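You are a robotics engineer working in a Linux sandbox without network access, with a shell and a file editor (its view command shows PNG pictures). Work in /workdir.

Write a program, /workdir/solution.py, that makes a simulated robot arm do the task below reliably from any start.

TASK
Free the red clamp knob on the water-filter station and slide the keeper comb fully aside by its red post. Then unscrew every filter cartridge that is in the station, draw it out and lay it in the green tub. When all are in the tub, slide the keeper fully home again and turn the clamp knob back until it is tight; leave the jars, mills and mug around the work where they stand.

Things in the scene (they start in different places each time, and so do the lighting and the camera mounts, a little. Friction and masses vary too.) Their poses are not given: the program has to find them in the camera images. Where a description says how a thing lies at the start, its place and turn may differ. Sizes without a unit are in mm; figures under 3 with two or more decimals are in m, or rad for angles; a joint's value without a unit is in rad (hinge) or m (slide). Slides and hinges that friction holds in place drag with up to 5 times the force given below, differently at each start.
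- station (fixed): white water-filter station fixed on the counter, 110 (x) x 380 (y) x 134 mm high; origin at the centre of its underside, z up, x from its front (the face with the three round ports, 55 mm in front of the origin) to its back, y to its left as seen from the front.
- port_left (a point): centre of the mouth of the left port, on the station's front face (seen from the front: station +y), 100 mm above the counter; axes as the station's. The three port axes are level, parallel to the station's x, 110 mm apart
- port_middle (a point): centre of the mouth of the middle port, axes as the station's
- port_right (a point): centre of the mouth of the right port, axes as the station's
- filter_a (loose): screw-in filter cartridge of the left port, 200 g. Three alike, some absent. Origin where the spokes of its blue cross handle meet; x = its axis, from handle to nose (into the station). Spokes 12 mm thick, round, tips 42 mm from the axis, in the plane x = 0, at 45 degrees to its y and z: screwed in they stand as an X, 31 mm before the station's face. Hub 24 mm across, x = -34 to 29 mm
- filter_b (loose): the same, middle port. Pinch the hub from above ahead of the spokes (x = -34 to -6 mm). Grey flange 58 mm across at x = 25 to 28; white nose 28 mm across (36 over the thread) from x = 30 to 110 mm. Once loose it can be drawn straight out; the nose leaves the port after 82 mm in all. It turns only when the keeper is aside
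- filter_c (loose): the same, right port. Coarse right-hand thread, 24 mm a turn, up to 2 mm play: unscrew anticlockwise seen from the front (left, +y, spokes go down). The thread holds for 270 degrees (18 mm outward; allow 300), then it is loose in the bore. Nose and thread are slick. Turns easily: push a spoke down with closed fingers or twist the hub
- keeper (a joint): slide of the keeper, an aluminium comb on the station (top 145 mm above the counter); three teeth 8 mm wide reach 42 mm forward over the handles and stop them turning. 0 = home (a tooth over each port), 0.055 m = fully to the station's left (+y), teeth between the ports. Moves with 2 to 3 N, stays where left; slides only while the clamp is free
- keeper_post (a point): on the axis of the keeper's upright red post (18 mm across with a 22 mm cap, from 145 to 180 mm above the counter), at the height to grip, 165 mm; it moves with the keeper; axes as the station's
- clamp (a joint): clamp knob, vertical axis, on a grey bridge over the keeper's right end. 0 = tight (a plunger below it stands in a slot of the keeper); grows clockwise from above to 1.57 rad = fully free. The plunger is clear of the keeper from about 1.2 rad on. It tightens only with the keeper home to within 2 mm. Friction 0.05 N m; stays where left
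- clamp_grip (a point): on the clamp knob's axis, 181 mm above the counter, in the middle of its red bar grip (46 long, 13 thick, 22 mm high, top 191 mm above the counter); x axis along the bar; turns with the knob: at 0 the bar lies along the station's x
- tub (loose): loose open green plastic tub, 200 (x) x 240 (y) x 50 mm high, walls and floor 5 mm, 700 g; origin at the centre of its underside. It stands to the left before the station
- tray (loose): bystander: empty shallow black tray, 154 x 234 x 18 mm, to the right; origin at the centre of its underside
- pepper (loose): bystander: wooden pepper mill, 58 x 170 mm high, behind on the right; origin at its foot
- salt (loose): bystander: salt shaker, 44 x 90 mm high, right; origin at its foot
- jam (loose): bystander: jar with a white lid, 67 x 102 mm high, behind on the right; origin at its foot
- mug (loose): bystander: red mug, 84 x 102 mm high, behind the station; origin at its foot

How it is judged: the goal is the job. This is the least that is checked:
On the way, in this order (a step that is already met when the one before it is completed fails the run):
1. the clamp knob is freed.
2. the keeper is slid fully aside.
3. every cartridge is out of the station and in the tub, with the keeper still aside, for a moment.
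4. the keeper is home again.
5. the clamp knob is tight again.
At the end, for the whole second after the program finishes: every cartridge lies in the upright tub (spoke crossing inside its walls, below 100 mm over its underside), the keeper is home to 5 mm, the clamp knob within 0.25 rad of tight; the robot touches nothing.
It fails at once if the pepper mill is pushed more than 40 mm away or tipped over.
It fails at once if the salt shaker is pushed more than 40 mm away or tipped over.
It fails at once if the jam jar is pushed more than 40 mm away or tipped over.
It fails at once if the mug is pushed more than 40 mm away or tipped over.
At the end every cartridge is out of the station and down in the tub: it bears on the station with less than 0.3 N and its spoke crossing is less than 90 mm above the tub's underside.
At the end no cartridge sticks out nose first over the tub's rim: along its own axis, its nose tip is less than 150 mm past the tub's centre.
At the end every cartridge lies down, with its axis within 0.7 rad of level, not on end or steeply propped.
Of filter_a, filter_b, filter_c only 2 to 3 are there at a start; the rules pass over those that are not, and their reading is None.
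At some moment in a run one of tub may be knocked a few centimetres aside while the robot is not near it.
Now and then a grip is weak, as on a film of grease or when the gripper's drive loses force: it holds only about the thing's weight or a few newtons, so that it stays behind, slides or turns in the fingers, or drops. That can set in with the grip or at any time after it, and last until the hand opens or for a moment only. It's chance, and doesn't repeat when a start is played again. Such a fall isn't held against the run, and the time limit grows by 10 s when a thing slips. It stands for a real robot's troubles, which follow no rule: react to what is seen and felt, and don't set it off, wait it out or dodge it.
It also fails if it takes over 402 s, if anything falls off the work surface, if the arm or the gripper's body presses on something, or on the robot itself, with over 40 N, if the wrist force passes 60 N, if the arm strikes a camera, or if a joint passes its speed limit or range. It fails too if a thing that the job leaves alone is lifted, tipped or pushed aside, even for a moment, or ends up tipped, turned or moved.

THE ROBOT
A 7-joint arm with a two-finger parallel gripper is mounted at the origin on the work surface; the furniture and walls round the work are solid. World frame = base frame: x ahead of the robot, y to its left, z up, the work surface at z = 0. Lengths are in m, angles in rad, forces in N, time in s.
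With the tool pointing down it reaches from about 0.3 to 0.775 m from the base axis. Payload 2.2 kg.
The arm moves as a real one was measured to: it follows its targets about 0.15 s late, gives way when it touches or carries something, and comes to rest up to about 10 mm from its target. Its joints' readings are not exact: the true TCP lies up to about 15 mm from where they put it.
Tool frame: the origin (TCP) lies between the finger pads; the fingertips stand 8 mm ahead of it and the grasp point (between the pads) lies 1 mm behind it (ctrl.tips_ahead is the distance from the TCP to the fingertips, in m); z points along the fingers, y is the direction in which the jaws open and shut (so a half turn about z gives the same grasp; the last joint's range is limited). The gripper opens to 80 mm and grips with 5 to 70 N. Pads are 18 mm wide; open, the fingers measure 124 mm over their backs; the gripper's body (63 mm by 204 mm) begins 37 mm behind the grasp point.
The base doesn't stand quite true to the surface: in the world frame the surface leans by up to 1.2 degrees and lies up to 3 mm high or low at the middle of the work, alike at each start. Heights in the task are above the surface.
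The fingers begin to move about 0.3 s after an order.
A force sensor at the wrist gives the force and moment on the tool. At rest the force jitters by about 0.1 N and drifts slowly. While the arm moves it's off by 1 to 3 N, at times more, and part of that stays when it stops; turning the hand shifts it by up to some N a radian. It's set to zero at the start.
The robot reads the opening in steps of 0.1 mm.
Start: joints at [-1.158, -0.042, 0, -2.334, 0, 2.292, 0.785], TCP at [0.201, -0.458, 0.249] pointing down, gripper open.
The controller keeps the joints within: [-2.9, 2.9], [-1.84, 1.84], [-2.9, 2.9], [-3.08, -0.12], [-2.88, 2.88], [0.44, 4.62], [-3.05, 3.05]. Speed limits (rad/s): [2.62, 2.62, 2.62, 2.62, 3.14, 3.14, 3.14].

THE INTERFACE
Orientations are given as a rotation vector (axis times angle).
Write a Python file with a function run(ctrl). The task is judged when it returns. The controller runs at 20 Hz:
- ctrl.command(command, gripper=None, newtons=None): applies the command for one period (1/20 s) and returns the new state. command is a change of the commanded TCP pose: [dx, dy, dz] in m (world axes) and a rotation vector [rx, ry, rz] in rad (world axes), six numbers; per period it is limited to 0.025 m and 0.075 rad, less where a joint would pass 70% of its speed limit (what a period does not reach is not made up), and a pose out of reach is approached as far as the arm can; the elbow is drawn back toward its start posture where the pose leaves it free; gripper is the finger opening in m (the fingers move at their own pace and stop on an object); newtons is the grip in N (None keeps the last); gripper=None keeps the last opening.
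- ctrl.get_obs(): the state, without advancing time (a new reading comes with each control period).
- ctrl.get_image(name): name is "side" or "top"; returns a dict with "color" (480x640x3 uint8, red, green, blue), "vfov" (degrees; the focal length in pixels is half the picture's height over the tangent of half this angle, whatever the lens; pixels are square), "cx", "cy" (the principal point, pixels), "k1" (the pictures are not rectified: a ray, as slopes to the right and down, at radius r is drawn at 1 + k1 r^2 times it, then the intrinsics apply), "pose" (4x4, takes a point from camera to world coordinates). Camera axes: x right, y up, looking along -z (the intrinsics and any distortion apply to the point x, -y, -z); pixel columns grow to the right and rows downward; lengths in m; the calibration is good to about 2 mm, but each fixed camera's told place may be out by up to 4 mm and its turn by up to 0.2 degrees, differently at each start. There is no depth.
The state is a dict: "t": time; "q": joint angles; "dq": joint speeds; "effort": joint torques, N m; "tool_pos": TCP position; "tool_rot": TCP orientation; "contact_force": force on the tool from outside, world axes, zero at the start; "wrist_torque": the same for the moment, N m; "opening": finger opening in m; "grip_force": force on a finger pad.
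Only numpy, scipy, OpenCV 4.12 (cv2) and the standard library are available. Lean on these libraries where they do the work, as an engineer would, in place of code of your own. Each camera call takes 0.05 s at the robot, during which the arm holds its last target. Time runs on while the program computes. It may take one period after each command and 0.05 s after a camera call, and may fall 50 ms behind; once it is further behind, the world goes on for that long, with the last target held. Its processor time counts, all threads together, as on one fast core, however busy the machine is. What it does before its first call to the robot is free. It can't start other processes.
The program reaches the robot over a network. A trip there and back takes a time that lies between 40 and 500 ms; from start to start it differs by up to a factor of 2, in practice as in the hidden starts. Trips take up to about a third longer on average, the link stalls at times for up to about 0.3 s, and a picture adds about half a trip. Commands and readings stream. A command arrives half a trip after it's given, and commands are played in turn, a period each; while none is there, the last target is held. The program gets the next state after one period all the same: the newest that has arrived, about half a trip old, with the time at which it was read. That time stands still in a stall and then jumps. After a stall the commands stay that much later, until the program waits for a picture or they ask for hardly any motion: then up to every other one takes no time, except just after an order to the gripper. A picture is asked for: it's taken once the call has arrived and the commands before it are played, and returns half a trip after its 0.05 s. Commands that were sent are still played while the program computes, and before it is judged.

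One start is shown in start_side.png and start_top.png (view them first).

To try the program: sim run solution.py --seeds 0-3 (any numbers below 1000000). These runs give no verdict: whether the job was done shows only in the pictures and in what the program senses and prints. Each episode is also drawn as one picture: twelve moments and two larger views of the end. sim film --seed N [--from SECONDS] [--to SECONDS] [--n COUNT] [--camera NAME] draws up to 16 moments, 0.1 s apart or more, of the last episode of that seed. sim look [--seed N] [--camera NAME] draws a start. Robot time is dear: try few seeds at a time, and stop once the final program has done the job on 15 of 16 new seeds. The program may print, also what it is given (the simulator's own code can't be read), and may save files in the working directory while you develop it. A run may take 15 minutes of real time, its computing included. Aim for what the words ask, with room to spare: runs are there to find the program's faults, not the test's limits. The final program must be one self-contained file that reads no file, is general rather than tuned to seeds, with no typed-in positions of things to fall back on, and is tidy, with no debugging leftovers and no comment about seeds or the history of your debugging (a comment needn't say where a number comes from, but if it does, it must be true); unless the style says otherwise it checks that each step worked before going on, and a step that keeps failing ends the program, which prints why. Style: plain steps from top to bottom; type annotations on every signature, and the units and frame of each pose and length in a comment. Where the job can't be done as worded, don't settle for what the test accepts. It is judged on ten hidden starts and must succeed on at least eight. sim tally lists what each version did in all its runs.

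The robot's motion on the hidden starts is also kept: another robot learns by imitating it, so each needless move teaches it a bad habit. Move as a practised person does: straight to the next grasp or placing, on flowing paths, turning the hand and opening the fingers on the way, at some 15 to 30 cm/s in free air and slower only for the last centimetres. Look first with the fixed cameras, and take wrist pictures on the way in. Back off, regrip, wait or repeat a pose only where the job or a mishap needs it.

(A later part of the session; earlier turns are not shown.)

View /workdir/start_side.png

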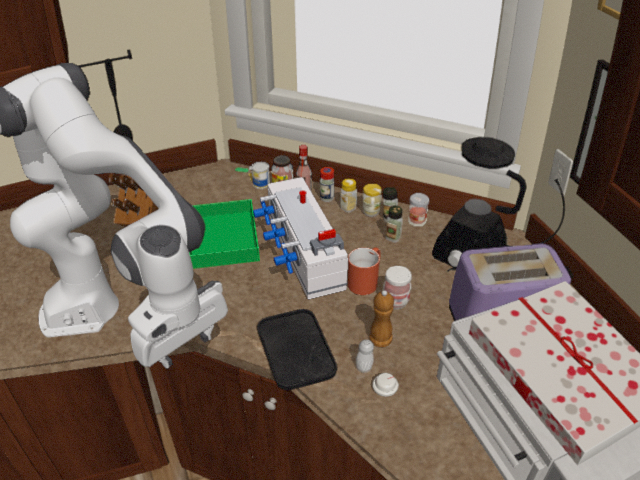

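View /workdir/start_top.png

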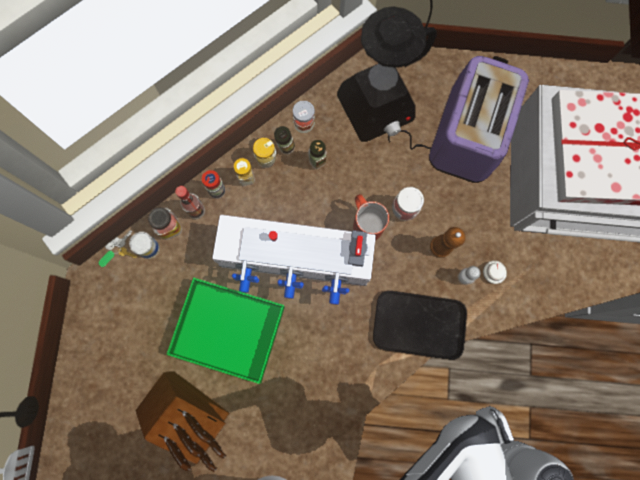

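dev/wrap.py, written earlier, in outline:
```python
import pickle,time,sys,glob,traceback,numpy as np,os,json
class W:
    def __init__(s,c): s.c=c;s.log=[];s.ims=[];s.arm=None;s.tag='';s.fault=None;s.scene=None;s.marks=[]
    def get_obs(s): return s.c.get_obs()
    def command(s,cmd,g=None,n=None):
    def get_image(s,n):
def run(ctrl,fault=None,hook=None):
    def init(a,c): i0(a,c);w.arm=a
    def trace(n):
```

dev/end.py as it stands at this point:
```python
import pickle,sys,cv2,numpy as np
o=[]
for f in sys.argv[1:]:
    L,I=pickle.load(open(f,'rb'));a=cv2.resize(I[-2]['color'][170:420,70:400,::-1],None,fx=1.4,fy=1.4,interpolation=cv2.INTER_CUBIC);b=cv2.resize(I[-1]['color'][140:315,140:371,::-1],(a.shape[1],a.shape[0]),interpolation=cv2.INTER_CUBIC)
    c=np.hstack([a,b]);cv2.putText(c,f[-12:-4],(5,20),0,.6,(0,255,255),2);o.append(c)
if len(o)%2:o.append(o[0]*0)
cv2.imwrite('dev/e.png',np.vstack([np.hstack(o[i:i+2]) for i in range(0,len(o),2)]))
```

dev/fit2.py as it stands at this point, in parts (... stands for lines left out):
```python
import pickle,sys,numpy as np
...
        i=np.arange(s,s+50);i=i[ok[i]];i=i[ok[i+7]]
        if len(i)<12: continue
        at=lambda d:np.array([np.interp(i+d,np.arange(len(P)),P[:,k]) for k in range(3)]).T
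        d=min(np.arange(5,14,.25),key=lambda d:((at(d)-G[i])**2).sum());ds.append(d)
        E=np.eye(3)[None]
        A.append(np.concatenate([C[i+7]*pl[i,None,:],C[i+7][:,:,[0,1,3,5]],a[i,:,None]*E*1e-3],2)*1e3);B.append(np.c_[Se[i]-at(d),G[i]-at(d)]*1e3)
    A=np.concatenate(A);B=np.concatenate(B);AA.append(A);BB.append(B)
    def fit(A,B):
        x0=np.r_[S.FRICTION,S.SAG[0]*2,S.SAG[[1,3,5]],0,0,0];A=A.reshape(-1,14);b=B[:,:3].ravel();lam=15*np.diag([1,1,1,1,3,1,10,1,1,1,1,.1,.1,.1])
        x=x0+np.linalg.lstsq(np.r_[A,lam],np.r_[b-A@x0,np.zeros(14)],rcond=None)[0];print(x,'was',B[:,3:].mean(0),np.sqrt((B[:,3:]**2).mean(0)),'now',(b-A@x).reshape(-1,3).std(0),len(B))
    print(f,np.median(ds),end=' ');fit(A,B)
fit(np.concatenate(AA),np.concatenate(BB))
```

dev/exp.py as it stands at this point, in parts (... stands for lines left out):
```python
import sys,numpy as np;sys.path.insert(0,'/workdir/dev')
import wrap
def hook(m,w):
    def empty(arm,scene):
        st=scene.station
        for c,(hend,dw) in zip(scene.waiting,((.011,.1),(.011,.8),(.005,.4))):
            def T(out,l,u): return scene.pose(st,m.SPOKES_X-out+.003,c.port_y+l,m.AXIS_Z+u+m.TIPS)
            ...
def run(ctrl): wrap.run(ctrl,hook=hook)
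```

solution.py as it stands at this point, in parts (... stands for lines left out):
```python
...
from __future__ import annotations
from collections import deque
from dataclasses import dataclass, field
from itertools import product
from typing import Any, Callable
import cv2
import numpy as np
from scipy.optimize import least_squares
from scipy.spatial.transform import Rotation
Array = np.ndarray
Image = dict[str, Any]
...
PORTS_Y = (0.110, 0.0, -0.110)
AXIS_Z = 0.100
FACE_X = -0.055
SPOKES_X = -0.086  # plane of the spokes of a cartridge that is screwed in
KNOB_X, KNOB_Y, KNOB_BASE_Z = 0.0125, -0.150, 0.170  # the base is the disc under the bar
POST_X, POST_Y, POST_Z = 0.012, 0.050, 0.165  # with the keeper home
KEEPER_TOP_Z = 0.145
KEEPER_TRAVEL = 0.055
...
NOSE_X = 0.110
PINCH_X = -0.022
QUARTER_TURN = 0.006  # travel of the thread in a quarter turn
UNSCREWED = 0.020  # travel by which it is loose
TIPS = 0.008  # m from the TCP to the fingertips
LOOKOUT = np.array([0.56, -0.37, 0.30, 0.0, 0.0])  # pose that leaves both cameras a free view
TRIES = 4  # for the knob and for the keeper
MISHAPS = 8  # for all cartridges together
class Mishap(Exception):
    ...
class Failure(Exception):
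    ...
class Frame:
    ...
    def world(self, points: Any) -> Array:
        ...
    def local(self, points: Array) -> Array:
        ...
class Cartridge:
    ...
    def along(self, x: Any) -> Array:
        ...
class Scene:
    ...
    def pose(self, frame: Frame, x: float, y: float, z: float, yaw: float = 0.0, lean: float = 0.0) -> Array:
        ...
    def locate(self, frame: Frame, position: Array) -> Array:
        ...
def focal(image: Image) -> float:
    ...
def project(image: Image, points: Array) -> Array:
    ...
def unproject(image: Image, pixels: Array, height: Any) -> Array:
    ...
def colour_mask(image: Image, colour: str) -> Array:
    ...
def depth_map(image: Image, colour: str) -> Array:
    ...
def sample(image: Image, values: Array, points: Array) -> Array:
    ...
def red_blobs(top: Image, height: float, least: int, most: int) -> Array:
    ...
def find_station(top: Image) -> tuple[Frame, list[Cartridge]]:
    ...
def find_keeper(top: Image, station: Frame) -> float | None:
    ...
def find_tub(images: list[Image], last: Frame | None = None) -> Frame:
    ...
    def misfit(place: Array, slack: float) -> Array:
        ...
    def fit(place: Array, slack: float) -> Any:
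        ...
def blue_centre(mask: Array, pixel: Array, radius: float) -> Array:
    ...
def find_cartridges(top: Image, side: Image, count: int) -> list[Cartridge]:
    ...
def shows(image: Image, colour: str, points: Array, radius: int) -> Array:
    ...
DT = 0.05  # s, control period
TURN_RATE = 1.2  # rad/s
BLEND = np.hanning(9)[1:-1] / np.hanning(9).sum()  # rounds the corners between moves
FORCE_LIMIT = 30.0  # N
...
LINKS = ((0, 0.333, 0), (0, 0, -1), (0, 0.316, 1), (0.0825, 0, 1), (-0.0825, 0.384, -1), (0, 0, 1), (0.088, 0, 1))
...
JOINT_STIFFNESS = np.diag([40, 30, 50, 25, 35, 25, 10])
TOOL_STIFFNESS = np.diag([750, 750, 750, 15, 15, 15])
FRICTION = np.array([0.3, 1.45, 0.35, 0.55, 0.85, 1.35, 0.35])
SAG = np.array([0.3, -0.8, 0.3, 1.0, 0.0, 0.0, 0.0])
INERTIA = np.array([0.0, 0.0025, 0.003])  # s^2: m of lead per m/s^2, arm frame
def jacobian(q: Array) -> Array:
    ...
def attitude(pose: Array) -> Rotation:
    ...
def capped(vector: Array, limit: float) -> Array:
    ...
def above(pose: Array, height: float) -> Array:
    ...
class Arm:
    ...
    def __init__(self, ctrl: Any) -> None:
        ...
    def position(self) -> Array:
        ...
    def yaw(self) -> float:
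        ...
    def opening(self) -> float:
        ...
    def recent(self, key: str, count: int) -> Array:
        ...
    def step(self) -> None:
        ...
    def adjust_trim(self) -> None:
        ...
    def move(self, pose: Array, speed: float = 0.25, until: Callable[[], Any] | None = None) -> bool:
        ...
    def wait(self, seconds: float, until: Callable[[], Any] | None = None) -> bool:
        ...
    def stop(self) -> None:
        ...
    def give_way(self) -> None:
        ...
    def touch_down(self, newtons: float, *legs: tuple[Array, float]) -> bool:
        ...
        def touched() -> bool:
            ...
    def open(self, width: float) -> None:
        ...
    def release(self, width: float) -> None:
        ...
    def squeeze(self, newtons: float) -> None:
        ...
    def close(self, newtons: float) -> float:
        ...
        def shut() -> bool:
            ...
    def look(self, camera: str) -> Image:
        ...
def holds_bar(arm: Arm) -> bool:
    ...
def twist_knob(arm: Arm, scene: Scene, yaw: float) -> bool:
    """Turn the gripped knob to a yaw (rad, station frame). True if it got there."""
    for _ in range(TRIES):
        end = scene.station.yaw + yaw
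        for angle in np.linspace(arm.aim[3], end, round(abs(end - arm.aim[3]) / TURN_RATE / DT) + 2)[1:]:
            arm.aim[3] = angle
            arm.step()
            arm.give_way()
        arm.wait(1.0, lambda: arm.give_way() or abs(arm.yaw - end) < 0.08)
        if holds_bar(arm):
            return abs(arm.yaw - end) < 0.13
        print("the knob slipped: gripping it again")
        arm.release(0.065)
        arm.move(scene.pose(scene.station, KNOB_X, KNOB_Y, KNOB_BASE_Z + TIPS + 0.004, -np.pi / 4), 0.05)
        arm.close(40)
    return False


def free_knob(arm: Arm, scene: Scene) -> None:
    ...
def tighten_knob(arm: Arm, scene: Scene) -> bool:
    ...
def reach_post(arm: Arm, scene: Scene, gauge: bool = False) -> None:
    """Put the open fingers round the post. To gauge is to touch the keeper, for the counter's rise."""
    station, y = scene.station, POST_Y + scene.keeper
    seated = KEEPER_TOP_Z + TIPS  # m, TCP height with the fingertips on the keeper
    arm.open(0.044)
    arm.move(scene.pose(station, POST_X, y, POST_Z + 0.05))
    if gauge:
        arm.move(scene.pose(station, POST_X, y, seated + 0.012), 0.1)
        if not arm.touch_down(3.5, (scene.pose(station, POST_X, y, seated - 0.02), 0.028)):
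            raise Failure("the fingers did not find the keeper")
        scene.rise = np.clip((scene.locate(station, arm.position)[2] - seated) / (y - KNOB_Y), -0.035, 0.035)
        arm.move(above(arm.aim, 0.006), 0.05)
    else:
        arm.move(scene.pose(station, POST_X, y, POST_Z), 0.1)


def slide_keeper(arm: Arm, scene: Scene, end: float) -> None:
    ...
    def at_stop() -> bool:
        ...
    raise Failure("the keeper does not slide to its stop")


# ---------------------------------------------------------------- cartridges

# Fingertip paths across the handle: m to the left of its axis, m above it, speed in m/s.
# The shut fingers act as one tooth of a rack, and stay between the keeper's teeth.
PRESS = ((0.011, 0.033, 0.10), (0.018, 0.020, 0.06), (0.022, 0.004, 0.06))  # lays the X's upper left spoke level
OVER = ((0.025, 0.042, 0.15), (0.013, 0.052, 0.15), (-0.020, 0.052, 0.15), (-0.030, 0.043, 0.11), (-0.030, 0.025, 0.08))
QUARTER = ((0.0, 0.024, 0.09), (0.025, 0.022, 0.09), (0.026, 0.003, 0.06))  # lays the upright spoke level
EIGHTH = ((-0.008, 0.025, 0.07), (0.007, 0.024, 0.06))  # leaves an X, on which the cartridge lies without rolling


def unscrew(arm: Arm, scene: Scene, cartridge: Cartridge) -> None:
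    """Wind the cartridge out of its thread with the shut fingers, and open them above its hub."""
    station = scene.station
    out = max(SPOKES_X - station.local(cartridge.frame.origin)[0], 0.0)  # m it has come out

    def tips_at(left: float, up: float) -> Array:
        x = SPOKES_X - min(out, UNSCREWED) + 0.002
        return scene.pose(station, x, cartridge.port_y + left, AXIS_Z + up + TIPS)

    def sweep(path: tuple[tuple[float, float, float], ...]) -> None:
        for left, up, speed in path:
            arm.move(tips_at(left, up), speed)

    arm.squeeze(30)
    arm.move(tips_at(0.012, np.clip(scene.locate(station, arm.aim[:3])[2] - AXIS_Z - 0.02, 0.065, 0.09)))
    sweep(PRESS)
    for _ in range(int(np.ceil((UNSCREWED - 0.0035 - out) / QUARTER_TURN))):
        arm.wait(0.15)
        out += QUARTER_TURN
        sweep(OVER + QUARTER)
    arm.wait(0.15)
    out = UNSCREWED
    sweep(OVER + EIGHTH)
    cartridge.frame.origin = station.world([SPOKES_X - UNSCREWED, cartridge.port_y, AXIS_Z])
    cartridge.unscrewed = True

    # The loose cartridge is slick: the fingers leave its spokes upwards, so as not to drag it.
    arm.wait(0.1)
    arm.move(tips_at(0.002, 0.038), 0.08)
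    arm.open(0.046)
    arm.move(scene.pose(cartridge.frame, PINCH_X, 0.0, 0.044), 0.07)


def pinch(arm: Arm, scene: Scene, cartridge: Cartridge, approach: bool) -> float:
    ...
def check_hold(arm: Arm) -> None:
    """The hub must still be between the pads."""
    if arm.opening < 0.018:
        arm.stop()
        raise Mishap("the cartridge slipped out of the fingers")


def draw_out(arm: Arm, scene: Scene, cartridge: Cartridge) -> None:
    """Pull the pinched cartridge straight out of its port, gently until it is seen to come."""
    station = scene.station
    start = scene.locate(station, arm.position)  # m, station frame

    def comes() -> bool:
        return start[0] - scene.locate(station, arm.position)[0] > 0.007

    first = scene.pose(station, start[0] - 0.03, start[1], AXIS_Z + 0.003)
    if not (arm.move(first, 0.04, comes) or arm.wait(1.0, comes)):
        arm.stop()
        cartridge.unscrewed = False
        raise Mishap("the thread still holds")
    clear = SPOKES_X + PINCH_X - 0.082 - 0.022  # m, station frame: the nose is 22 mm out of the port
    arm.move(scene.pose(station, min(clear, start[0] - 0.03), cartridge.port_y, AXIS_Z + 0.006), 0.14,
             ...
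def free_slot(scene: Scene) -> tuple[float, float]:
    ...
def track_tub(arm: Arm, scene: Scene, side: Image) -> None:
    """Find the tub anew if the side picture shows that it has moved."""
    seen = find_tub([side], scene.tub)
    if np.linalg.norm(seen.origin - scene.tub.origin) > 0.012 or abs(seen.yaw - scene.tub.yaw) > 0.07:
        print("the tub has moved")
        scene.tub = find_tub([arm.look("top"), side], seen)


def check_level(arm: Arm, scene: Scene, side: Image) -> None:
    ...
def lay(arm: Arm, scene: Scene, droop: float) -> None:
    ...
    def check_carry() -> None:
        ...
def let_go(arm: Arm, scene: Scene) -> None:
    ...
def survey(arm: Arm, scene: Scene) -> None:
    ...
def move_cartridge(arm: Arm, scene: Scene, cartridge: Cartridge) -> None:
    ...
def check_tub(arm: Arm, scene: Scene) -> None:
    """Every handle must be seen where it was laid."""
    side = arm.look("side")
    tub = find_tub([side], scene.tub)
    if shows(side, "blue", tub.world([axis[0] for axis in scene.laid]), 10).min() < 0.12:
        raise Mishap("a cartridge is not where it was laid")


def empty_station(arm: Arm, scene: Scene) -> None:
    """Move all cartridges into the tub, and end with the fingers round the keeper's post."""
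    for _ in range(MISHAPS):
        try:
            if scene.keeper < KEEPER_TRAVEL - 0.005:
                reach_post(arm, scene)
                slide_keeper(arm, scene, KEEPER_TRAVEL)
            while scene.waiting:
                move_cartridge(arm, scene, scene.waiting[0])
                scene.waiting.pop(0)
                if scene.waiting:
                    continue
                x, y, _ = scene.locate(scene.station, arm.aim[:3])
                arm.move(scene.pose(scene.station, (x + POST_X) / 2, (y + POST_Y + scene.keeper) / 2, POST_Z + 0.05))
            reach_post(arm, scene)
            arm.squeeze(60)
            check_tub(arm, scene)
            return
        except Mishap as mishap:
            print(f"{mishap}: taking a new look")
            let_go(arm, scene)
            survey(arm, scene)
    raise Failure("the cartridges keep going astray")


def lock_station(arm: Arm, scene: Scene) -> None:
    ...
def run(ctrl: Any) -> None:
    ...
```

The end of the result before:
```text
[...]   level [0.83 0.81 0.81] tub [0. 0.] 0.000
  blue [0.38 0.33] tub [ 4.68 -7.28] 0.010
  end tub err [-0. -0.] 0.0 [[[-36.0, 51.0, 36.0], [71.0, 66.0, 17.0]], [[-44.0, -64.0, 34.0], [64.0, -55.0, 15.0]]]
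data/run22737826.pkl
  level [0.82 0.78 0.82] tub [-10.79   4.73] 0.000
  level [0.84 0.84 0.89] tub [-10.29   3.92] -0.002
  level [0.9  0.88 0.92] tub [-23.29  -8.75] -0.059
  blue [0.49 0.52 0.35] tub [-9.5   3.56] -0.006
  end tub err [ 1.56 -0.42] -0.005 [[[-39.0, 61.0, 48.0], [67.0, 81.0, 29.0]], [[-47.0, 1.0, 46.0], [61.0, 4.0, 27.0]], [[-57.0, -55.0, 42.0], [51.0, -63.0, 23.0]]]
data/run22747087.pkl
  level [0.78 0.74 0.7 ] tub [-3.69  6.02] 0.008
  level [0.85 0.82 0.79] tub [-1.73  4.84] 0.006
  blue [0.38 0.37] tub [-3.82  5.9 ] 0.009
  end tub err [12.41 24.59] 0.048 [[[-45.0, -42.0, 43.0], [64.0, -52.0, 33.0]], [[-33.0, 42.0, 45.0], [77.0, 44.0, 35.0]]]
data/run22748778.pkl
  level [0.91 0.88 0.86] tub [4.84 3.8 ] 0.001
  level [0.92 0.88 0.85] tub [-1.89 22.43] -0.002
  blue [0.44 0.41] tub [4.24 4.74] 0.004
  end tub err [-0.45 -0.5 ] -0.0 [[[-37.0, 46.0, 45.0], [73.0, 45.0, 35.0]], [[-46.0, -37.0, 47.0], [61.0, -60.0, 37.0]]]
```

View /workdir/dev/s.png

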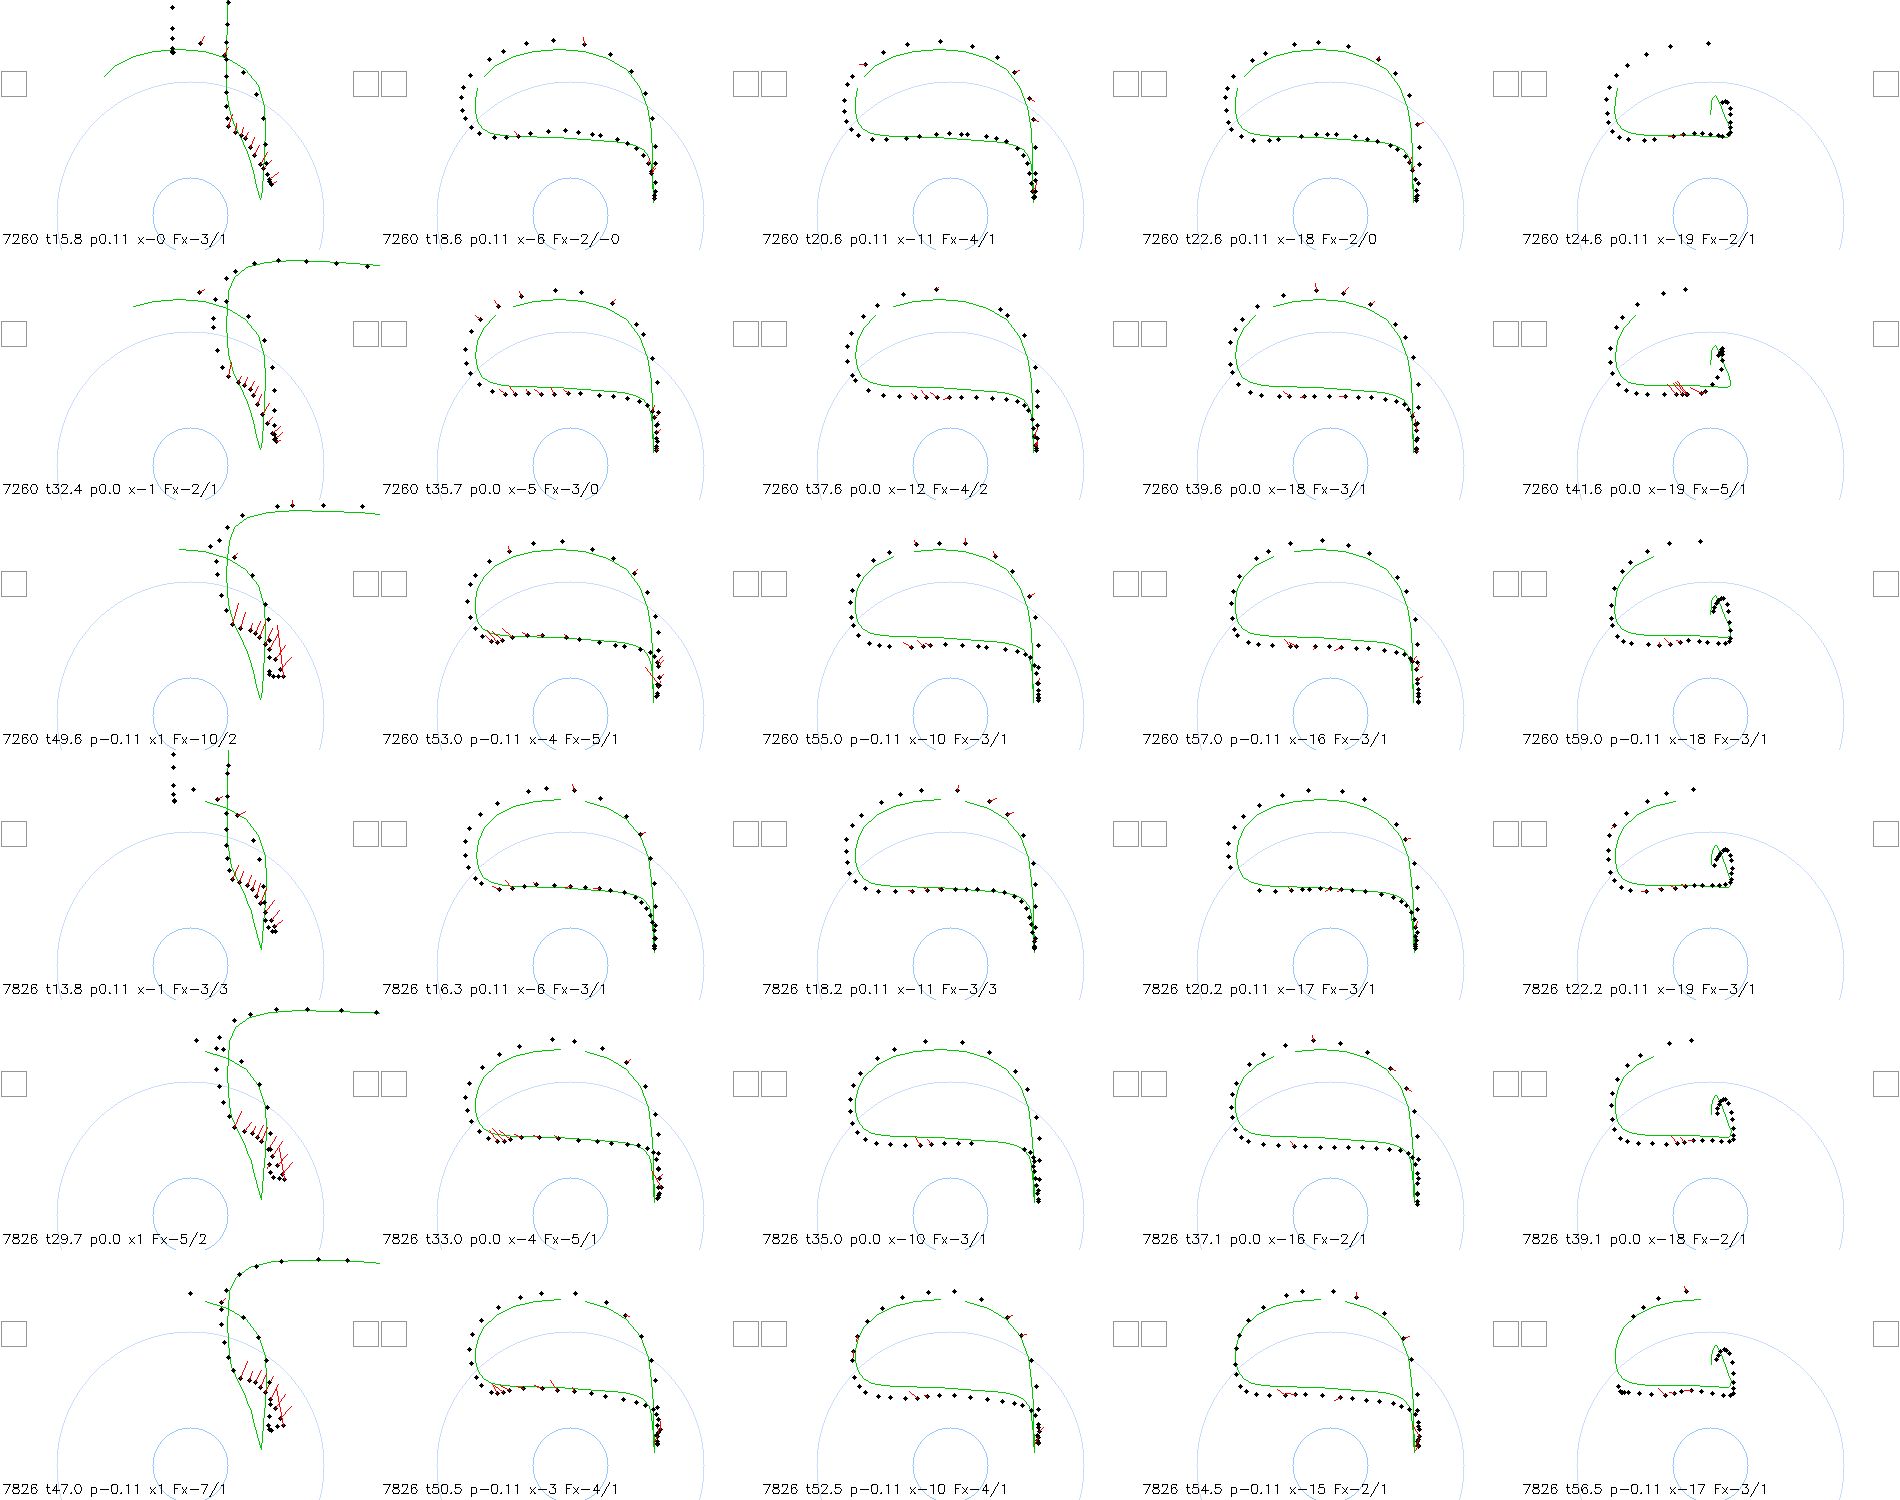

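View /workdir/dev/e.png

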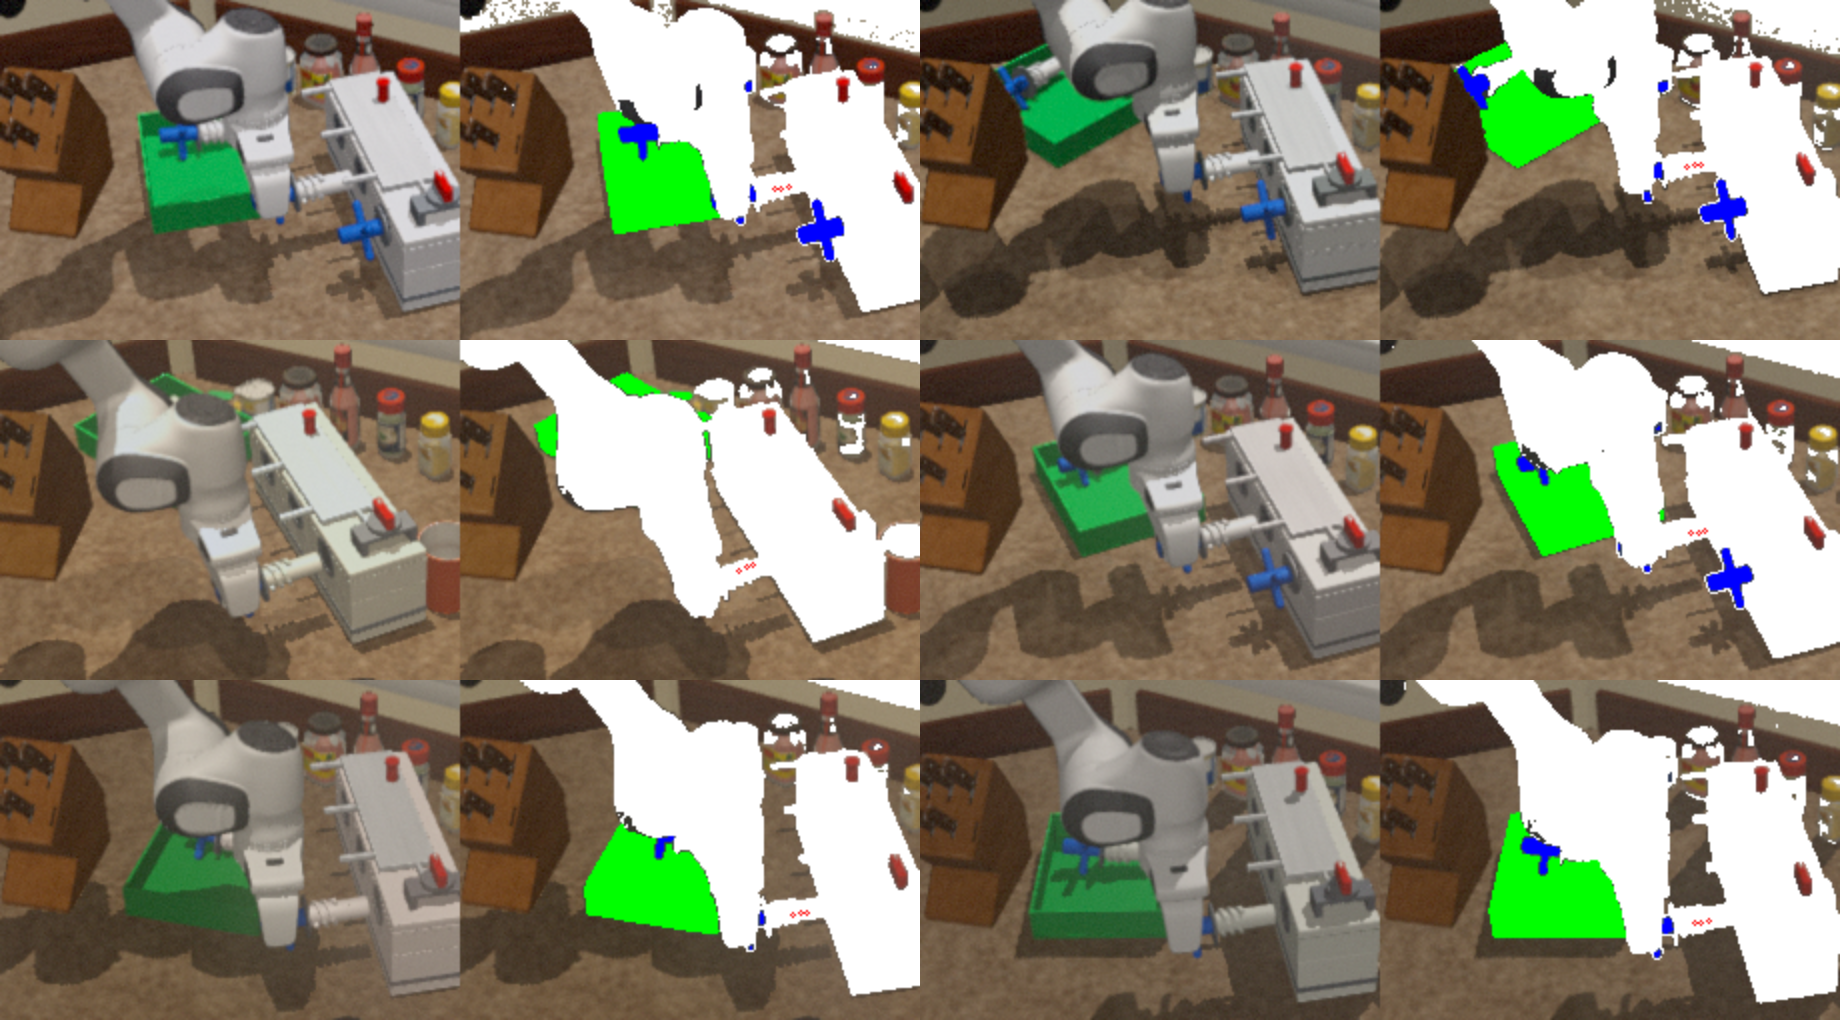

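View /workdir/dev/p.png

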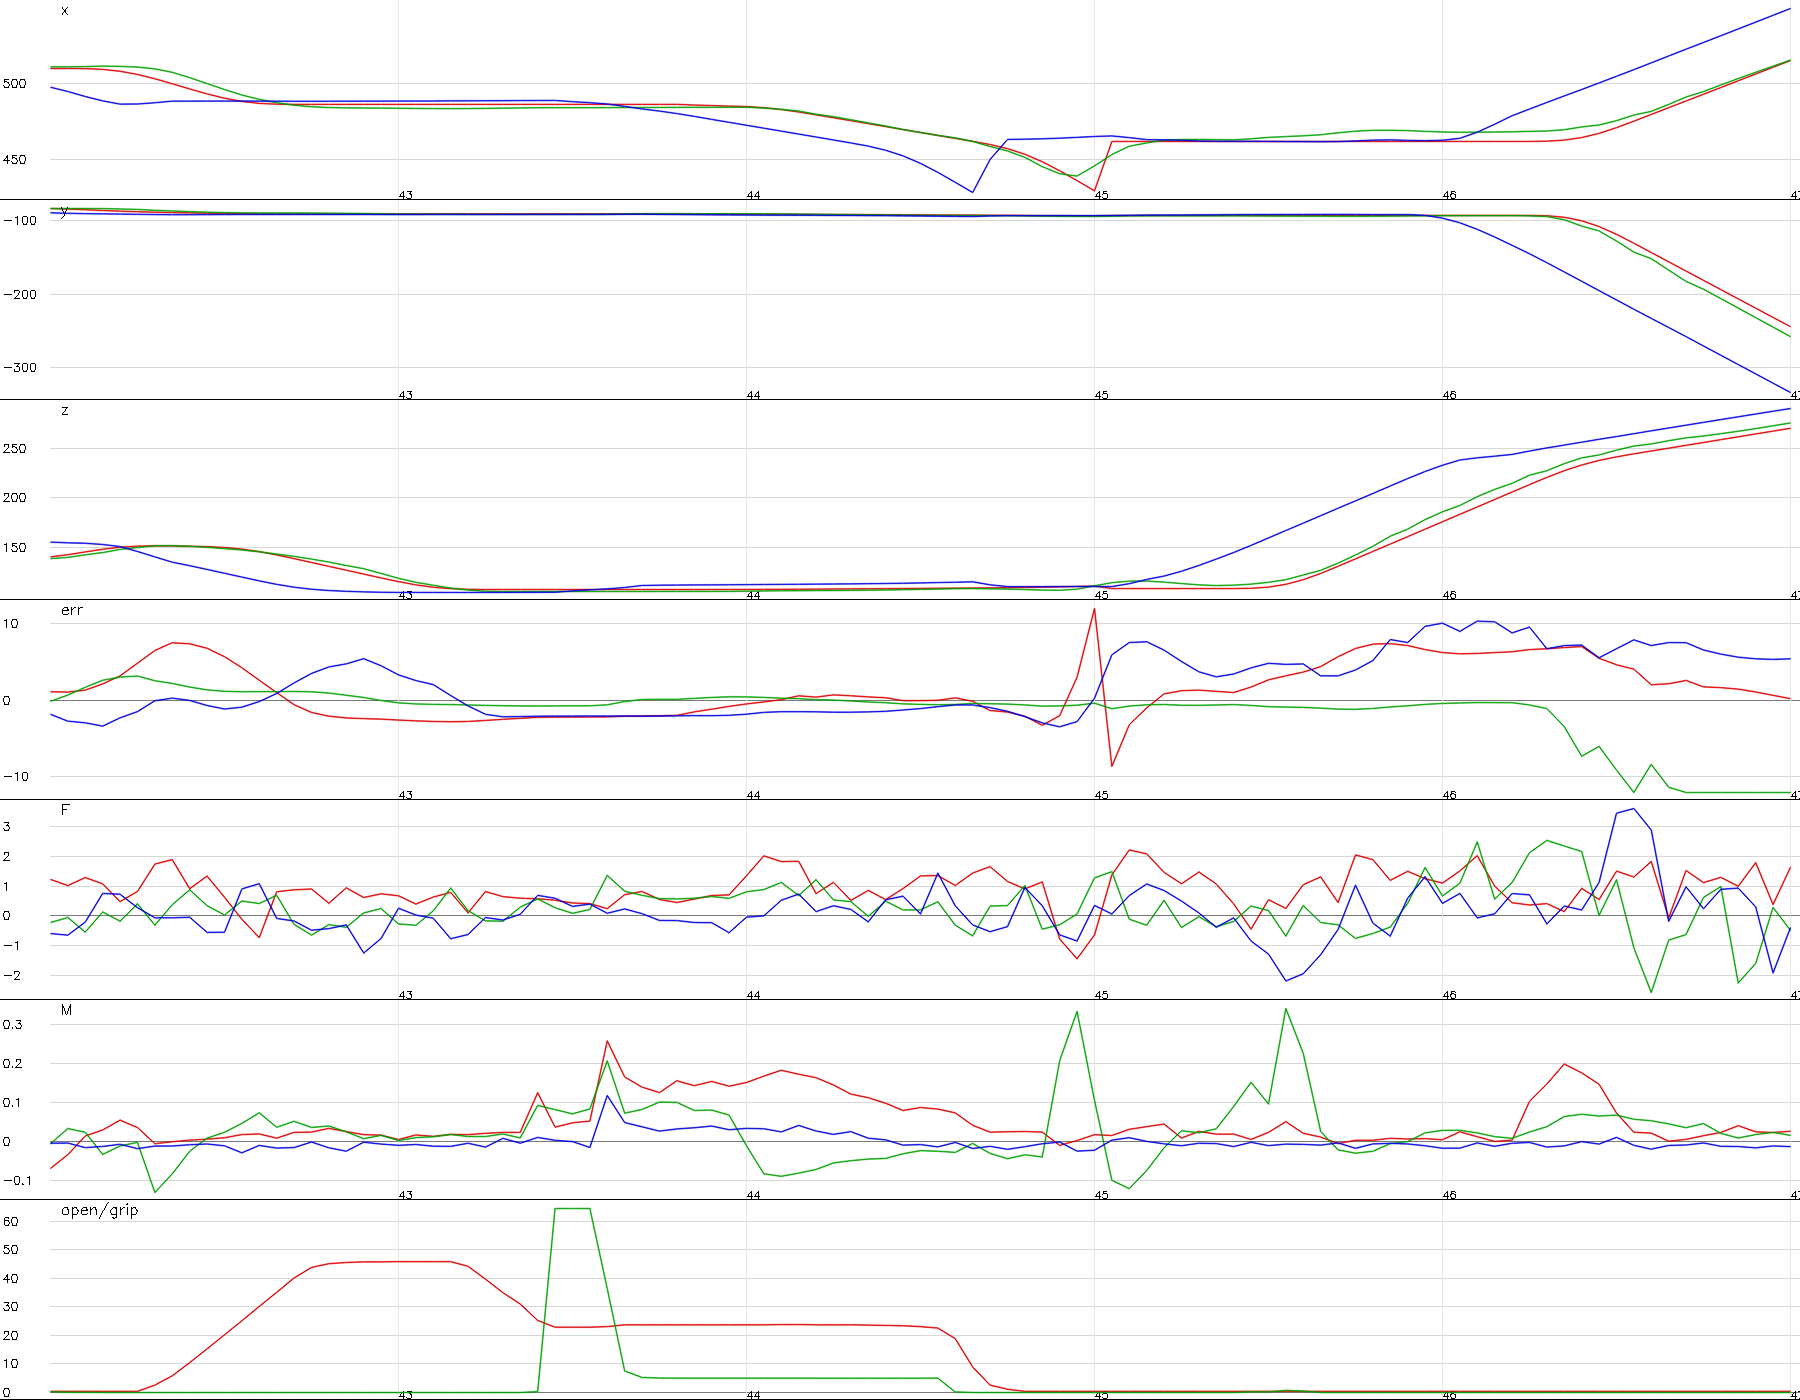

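```bash
cd /workdir; python3 - <<'E'
s=open('dev/fit2.py').read()
a=s.index("    def fit(A,B):");b=s.index("    print(f,np.median")
s=s[:a]+'''    def fit(A,B):
        A=A.reshape(-1,14);b=B[:,3:].ravel();lam=15*np.diag([1,1,1,1,3,1,10,1,1,1,1,.1,.1,.1])
        x=np.linalg.lstsq(np.r_[A,lam],np.r_[b,np.zeros(14)],rcond=None)[0];print(x,'was',np.sqrt((B[:,3:]**2).mean(0)),'now',(b-A@x).reshape(-1,3).std(0),len(B))
'''+s[b:]
open('dev/fit3.py','w').write(s)
E
python3 dev/fit3.py $(grep -o 'data/run.*pkl' dev/out.txt)
```

```text
data/run22737260.pkl 11.0 [-0.05  0.53 -0.31  0.18  0.02 -0.08  0.    0.13 -0.34  0.33 -0.05 -0.56  1.72  1.45] was [2.45 1.54 1.67] now [1.87 1.36 1.6 ] 334
data/run22738133.pkl 8.375 [-0.13  0.61 -0.22  0.21  0.02 -0.07 -0.    0.12 -0.34  0.42 -0.05  1.03  1.63  1.25] was [2.49 2.01 2.2 ] now [1.77 1.84 2.09] 312
data/run22738038.pkl 8.125 [-0.11  0.45 -0.1  -0.07  0.02 -0.07  0.    0.07 -0.17  0.19 -0.08  0.67  0.87  0.22] was [2.26 1.44 1.58] now [1.75 1.36 1.68] 244
data/run22737826.pkl 8.25 [-0.11  0.54 -0.16  0.21  0.02 -0.16 -0.   -0.02 -0.37  0.43 -0.08 -1.72  1.27  1.87] was [2.61 1.37 1.91] now [2.   1.26 1.64] 247
data/run22747087.pkl 9.25 [-0.14  0.59 -0.27 -0.04  0.02 -0.09  0.    0.19 -0.48  0.39 -0.19  1.07  1.73  1.79] was [2.3 1.5 1.9] now [1.67 1.23 1.35] 253
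data/run22748778.pkl 8.25 [-0.16  0.53 -0.19 -0.09  0.02  0.05 -0.   -0.2  -0.46  0.37 -0.16  1.04  0.48  1.66] was [2.29 1.48 2.06] now [1.66 1.32 1.6 ] 196
[-0.02  0.64 -0.49  0.1   0.11 -0.13 -0.    0.1  -0.5   0.46 -0.01  0.58  1.46  1.55] was [2.41 1.59 1.89] now [1.75 1.44 1.78] 1586
```

```bash
cd /workdir; python3 - <<'E'
s=open('solution.py').read()
def rep(a,b):
    global s
    assert s.count(a)==1,(a,s.count(a));s=s.replace(a,b)
rep("PRESS = ((0.011, 0.033, 0.10), (0.018, 0.020, 0.06), (0.022, 0.004, 0.06))","PRESS = ((0.009, 0.033, 0.10), (0.016, 0.020, 0.05), (0.022, 0.005, 0.05))")
rep("(-0.030, 0.025, 0.08))","(-0.030, 0.026, 0.08))")
rep("((0.0, 0.024, 0.09), (0.025, 0.022, 0.09),","((0.0, 0.025, 0.09), (0.025, 0.023, 0.09),")
rep("((-0.008, 0.025, 0.07), (0.007, 0.024, 0.06))","((-0.008, 0.027, 0.07), (0.009, 0.027, 0.06))")
rep("arm.move(tips_at(0.012, np.clip","arm.move(tips_at(0.010, np.clip")
rep('''    """The hub must still be between the pads."""
    if arm.opening < 0.018:
        arm.stop()
        raise Mishap("the cartridge slipped out of the fingers")
''','''    """The hub must still be between the pads."""
    if arm.opening < 0.018:
        raise Mishap("the cartridge slipped out of the fingers")
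''')
rep('''    def comes() -> bool:
        return''','''    def comes() -> bool:
        if arm.recent("grip_force", 2).max() < 20:
            arm.stop()
            raise Mishap("the grip on the hub is too weak")
        return''')
rep('''    """Find the tub anew if the side picture shows that it has moved."""
    seen = find_tub([side], scene.tub)
    if np.linalg.norm(seen.origin - scene.tub.origin) > 0.012 or abs(seen.yaw - scene.tub.yaw) > 0.07:
        print("the tub has moved")
        scene.tub = find_tub([arm.look("top"), side], seen)
''','''    """Find the tub anew with both cameras, unless the side picture shows clearly that it has not moved."""
    seen = find_tub([side], scene.tub)
    moved = np.linalg.norm(seen.origin - scene.tub.origin) > 0.009 or abs(seen.yaw - scene.tub.yaw) > 0.05
    if moved or colour_mask(side, "green").sum() < 1800:
        scene.tub = find_tub([arm.look("top"), side], scene.tub)
''')
rep('''    """Every handle must be seen where it was laid."""
    side = arm.look("side")
    tub = find_tub([side], scene.tub)
    if shows(side, "blue", tub.world([axis[0] for axis in scene.laid]), 10).min() < 0.12:
        raise Mishap("a cartridge is not where it was laid")
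''','''    """Every handle and every nose must be seen where it was laid, by one camera or the other."""
    handles, tips = np.transpose(scene.laid, (1, 0, 2))  # m, tub frame
    images, seen = [], np.zeros(len(handles), bool)
    for camera in ("side", "top"):
        images.append(arm.look(camera))
        tub = find_tub(images, scene.tub)
        handle_seen = shows(images[-1], "blue", tub.world(handles), 8) > 0.25
        nose_seen = shows(images[-1], "white", tub.world(0.35 * handles + 0.65 * tips), 8) > 0.2
        seen |= handle_seen & nose_seen
        if seen.all():
            return
    raise Mishap("a cartridge is not where it was laid")
''')
a=s.index("            while scene.waiting:");b=s.index("            return\n        except Mishap as mishap")
s=s[:a]+'''            surveyed = not scene.waiting
            while scene.waiting:
                move_cartridge(arm, scene, scene.waiting[0])
                scene.waiting.pop(0)
            reach_post(arm, scene)
            arm.squeeze(60)
            if not surveyed:
                check_tub(arm, scene)
'''+s[b:]
rep('''    arm.open(0.044)
    arm.move(scene.pose(station, POST_X, y, POST_Z + 0.05))
''','''    over = scene.pose(station, POST_X, y, POST_Z + 0.05)
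    arm.open(0.044)
    if arm.aim[2] < over[2] - 0.02:  # be up to height by half way
        arm.move(np.r_[(arm.aim[:2] + over[:2]) / 2, over[2], (arm.aim[3:] + over[3:]) / 2])
    arm.move(over)
''')
rep("        arm.release(0.065)","        arm.release(0.075)")
open('solution.py','w').write(s)
E
cat > dev/fault.py <<'E'
import sys,numpy as np,json;sys.path.insert(0,'/workdir/dev')
import wrap
def run(ctrl):
    plan=json.load(open('/workdir/dev/plan.json'));st={'tag':None,'k':0,'weak':None,'done':set()}
    def fault(w,g,n):
        if w.tag!=st['tag']: st['tag']=w.tag;st['k']=0
        st['k']+=1
        for i,(tag,nth,k,kind,dur) in enumerate(plan):
            if i not in st['done'] and w.tag==tag and w.marks.count(tag)==nth and st['k']>=k:
                st['done'].add(i);print('  FAULT',plan[i])
                if kind=='tub':
                    t=w.scene.tub;d=t.world(dur+[0])-t.origin;st['shift']=d
                else: st['weak']=[kind,dur]
        if st['weak']:
            if (g or 0)>0 or st['weak'][1]<=0: st['weak']=None
            else:
                st['weak'][1]-=1
                return (0.04,n) if st['weak'][0]=='drop' else (g,5)
        return g,n
    def hook(m,w):
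        lay=m.lay;cnt=[0]
        def l2(arm,scene,*a):
            cnt[0]+=1
            for tag,nth,k,kind,d in plan:
                if tag=='pre' and nth==cnt[0]: print('  FAULT tub',d);scene.tub=m.Frame(scene.tub.world(d+[0]),scene.tub.yaw)
            return lay(arm,scene,*a)
        m.lay=l2;fs=m.find_station
        def f2(top):
            s,c=fs(top)
            for tag,nth,k,kind,d in plan:
                if tag=='cam':
                    o=np.array(d+[0]);s.origin=s.origin+o
                    for x in c: x.frame.origin=x.frame.origin+o
            return s,c
        m.find_station=f2
    wrap.run(ctrl,fault,hook)
E
echo '[["twist_knob",1,2,"weak",999],["slide_keeper",1,12,"weak",999],["draw_out",1,22,"weak",999],["lay",2,12,"drop",10],["twist_knob",2,8,"weak",999]]' > dev/plan.json
sim run dev/fault.py --seeds 6-7 | tee dev/out.txt | grep -v -e 'drawn,' ; python3 dev/end.py $(grep -o 'data/run.*pkl' dev/out.txt)
```

View /workdir/dev/e.png

```text
seed 6: stopped at 122.58 s: the arm or the gripper's body pressed on something with over 40 N (arm wrist1 on knife_block_c0) (122.58 s, 0.6 s of it while the program computed)
  peaks (forces smoothed over 0.04 s; joint_speed as a share of its limit): {'wrist_N': 22.18, 'joint_speed': 0.37}
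  printed:
      FAULT ['twist_knob', 1, 2, 'weak', 999]
      twist_knob 5.2-7.4 F7 yaw -1.533 open 13.2
      free_knob 0.0-8.5 F21 shift [ 1.3392 -5.2922  6.4615] rise 0.0000
      FAULT ['slide_keeper', 1, 12, 'weak', 999]
      slide_keeper 11.5-15.1 F23 shift [ 1.3995 -4.0066  6.4615] rise 0.0151
      unscrew 15.1-24.9 F22 
      pinch 24.9-26.6 F2 at [-129.926   109.8529   98.9445] open 23.0
      FAULT ['draw_out', 1, 22, 'weak', 999]
      draw_out 26.6-27.9 F2 
      lay 28.1-31.7 F9 
      unscrew 31.7-42.1 F15 
      pinch 42.1-43.8 F2 at [-129.2586    0.0277   98.3863] open 23.0
      draw_out 43.8-45.0 F3 
      FAULT ['lay', 2, 12, 'drop', 10]
    the cartridge met something above the tub's floor
      lay 45.2-48.9 F5 
    the cartridge slipped out of the fingers: taking a new look
      let_go 48.9-50.6 F3 
      survey 50.6-53.0 F4 [[-0.267  0.23   0.065] y0.82 s0.52 None False] [[-0.085 -0.11   0.1  ] y-0.05 s0.00 -0.11 False] laid [[[-0.034, 0.077, 0.049], [0.076, 0.084, 0.039]]] keeper 0.0538
      pinch 53.0-58.6 F3 at [-278.8498  214.1216   74.4926] open 0.4
    the fingers missed the hub: taking a new look
      let_go 58.6-60.0 F2 
      survey 60.0-62.4 F3 [[-0.267  0.229  0.069] y0.82 s0.52 None False] [[-0.085 -0.11   0.1  ] y-0.05 s0.00 -0.11 False] laid [[[-0.034, 0.077, 0.047], [0.076, 0.084, 0.037]]] keeper 0.0538
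      pinch 62.4-68.1 F4 at [-278.7349  213.822    78.9585] open 0.4
    the fingers missed the hub: taking a new look
      let_go 68.1-69.5 F2 
      survey 69.5-72.0 F3 [[-0.267  0.229  0.069] y0.82 s0.52 None False] [[-0.085 -0.11   0.1  ] y-0.05 s0.00 -0.11 False] laid [[[-0.034, 0.077, 0.049], [0.076, 0.084, 0.039]]] keeper 0.0538
      pinch 72.0-77.5 F4 at [-279.9714  213.6934   79.4264] open 0.4
    the fingers missed the hub: taking a new look
      let_go 77.5-78.9 F2 
      survey 78.9-81.3 F4 [[-0.267  0.229  0.071] y0.82 s0.52 None False] [[-0.085 -0.11   0.1  ] y-0.05 s0.00 -0.11 False] laid [[[-0.034, 0.077, 0.047], [0.075, 0.085, 0.037]]] keeper 0.0538
      pinch 81.3-86.8 F3 at [-279.3917  213.0142   81.4822] open 0.4
    the fingers missed the hub: taking a new look
      let_go 86.8-88.2 F2 
      survey 88.2-90.7 F3 [[-0.267  0.229  0.071] y0.82 s0.52 None False] [[-0.085 -0.11   0.1  ] y-0.05 s0.00 -0.11 False] laid [[[-0.034, 0.077, 0.049], [0.075, 0.084, 0.039]]] keeper 0.0538
      pinch 90.7-96.3 F4 at [-278.6449  213.2485   80.3737] open 0.4
    the fingers missed the hub: taking a new look
      let_go 96.3-97.7 F3 
      survey 97.7-100.2 F3 [[-0.267  0.229  0.069] y0.82 s0.52 None False] [[-0.085 -0.11   0.1  ] y-0.05 s0.00 -0.11 False] laid [[[-0.034, 0.077, 0.049], [0.075, 0.084, 0.039]]] keeper 0.0538
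      pinch 100.2-105.7 F3 at [-279.8694  213.6602   79.2047] open 0.4
    the fingers missed the hub: taking a new look
      let_go 105.7-107.1 F1 
      survey 107.1-109.6 F3 [[-0.267  0.233  0.035] y-0.54 s-1.05 None False] [[-0.085 -0.11   0.1  ] y-0.05 s0.00 -0.11 False] laid [[[-0.034, 0.076, 0.049], [0.075, 0.084, 0.039]]] keeper 0.0538
      pinch 109.6-113.2 F3 at [-283.0992  233.2039  109.2861] open 50.0
seed 7: ran (139.22 s, 0.51 s of it while the program computed)
  peaks (forces smoothed over 0.04 s; joint_speed as a share of its limit): {'wrist_N': 24.42, 'joint_speed': 0.38}
  printed:
      FAULT ['twist_knob', 1, 2, 'weak', 999]
      twist_knob 4.8-6.7 F6 yaw -1.534 open 13.2
      free_knob 0.0-7.5 F16 shift [ 1.2752 -6.7932  6.2898] rise 0.0000
      FAULT ['slide_keeper', 1, 12, 'weak', 999]
    the keeper is not at its stop: gripping the post again
      slide_keeper 10.2-17.2 F29 shift [ 1.3731 -5.6654  6.2898] rise 0.0183
      unscrew 17.2-27.0 F5 
      pinch 27.0-28.6 F2 at [-129.9756  110.0221   99.0491] open 23.0
      FAULT ['draw_out', 1, 22, 'weak', 999]
      draw_out 28.6-29.8 F3 
    the cartridge has turned in the fingers: taking a new look
      let_go 30.1-33.1 F2 
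      survey 33.1-35.4 F3 [[-0.194  0.144  0.035] y-0.86 s0.00 None False] [[-0.084  0.     0.1  ] y-0.09 s0.00 0.0 False] [[-0.085 -0.11   0.1  ] y-0.09 s0.00 -0.11 False] laid [] keeper 0.0551
      pinch 35.4-40.7 F3 at [-209.0256  159.1408   34.6307] open 22.8
      lay 43.0-46.5 F9 
      unscrew 46.5-57.5 F7 
      pinch 57.5-59.1 F3 at [-129.9381   -0.16     98.4095] open 23.0
      draw_out 59.1-60.3 F3 
      FAULT ['lay', 2, 12, 'drop', 10]
      lay 60.6-63.7 F4 
    the cartridge slipped out of the fingers: taking a new look
      let_go 63.7-65.4 F2 
      survey 65.4-68.5 F3 [[-0.255  0.18   0.035] y0.87 s0.17 None False] [[-0.085 -0.11   0.1  ] y-0.09 s0.00 -0.11 False] laid [[[-0.04, 0.059, 0.046], [0.068, 0.073, 0.027]]] keeper 0.0551
      pinch 68.5-73.9 F3 at [-265.5163  162.9216   37.5566] open 22.4
      lay 74.5-78.1 F8 
      unscrew 78.1-89.1 F6 
      pinch 89.1-90.7 F2 at [-129.6393 -110.4693   98.3289] open 23.0
      draw_out 90.7-90.8 F1 
    the grip on the hub is too weak: taking a new look
      let_go 90.8-92.7 F2 
      survey 92.7-94.0 F4 [[-0.109 -0.11   0.1  ] y-0.09 s0.00 -0.11 True] laid [[[-0.04, 0.058, 0.046], [0.068, 0.072, 0.027]], [[-0.043, -0.013, 0.042], [0.065, -0.01, 0.023]]] keeper 0.0551
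      pinch 94.0-97.9 F3 at [-134.5501 -109.3078   99.7571] open 22.9
      draw_out 97.9-99.0 F3 
    the cartridge slipped out of the fingers: taking a new look
      let_go 99.0-100.2 F2 
      survey 100.2-101.7 F3 [[-0.145 -0.11   0.035] y-0.17 s-0.79 None False] laid [[[-0.04, 0.058, 0.046], [0.068, 0.072, 0.027]], [[-0.043, -0.013, 0.042], [0.065, -0.01, 0.023]]] keeper 0.0551
      pinch 101.7-106.1 F10 at [-160.4074 -108.7876   20.5316] open 22.2
      lay 106.9-107.4 F25 
    the nose caught on something: taking a new look
      let_go 107.4-109.1 F13 
      survey 109.1-110.5 F5 [[-0.128 -0.265  0.035] y0.72 s0.00 None False] laid [[[-0.04, 0.058, 0.046], [0.068, 0.072, 0.027]], [[-0.043, -0.013, 0.042], [0.065, -0.01, 0.023]]] keeper 0.0547
      pinch 110.5-114.2 F3 at [-142.0387 -281.8237   36.9032] open 23.0
      lay 115.0-120.0 F10 
      check_tub 122.1-122.3 F2 
      slide_keeper 122.3-125.2 F22 shift [ 1.3459 -5.9787  6.2898] rise 0.0183
      FAULT ['twist_knob', 2, 8, 'weak', 999]
      twist_knob 128.1-130.1 F7 yaw -0.030 open 13.2
      tighten_knob 125.2-131.0 F9 
    done: 3 cartridges in the tub, keeper home, knob tight
    /workdir/data/run22783697.pkl
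2 run
```

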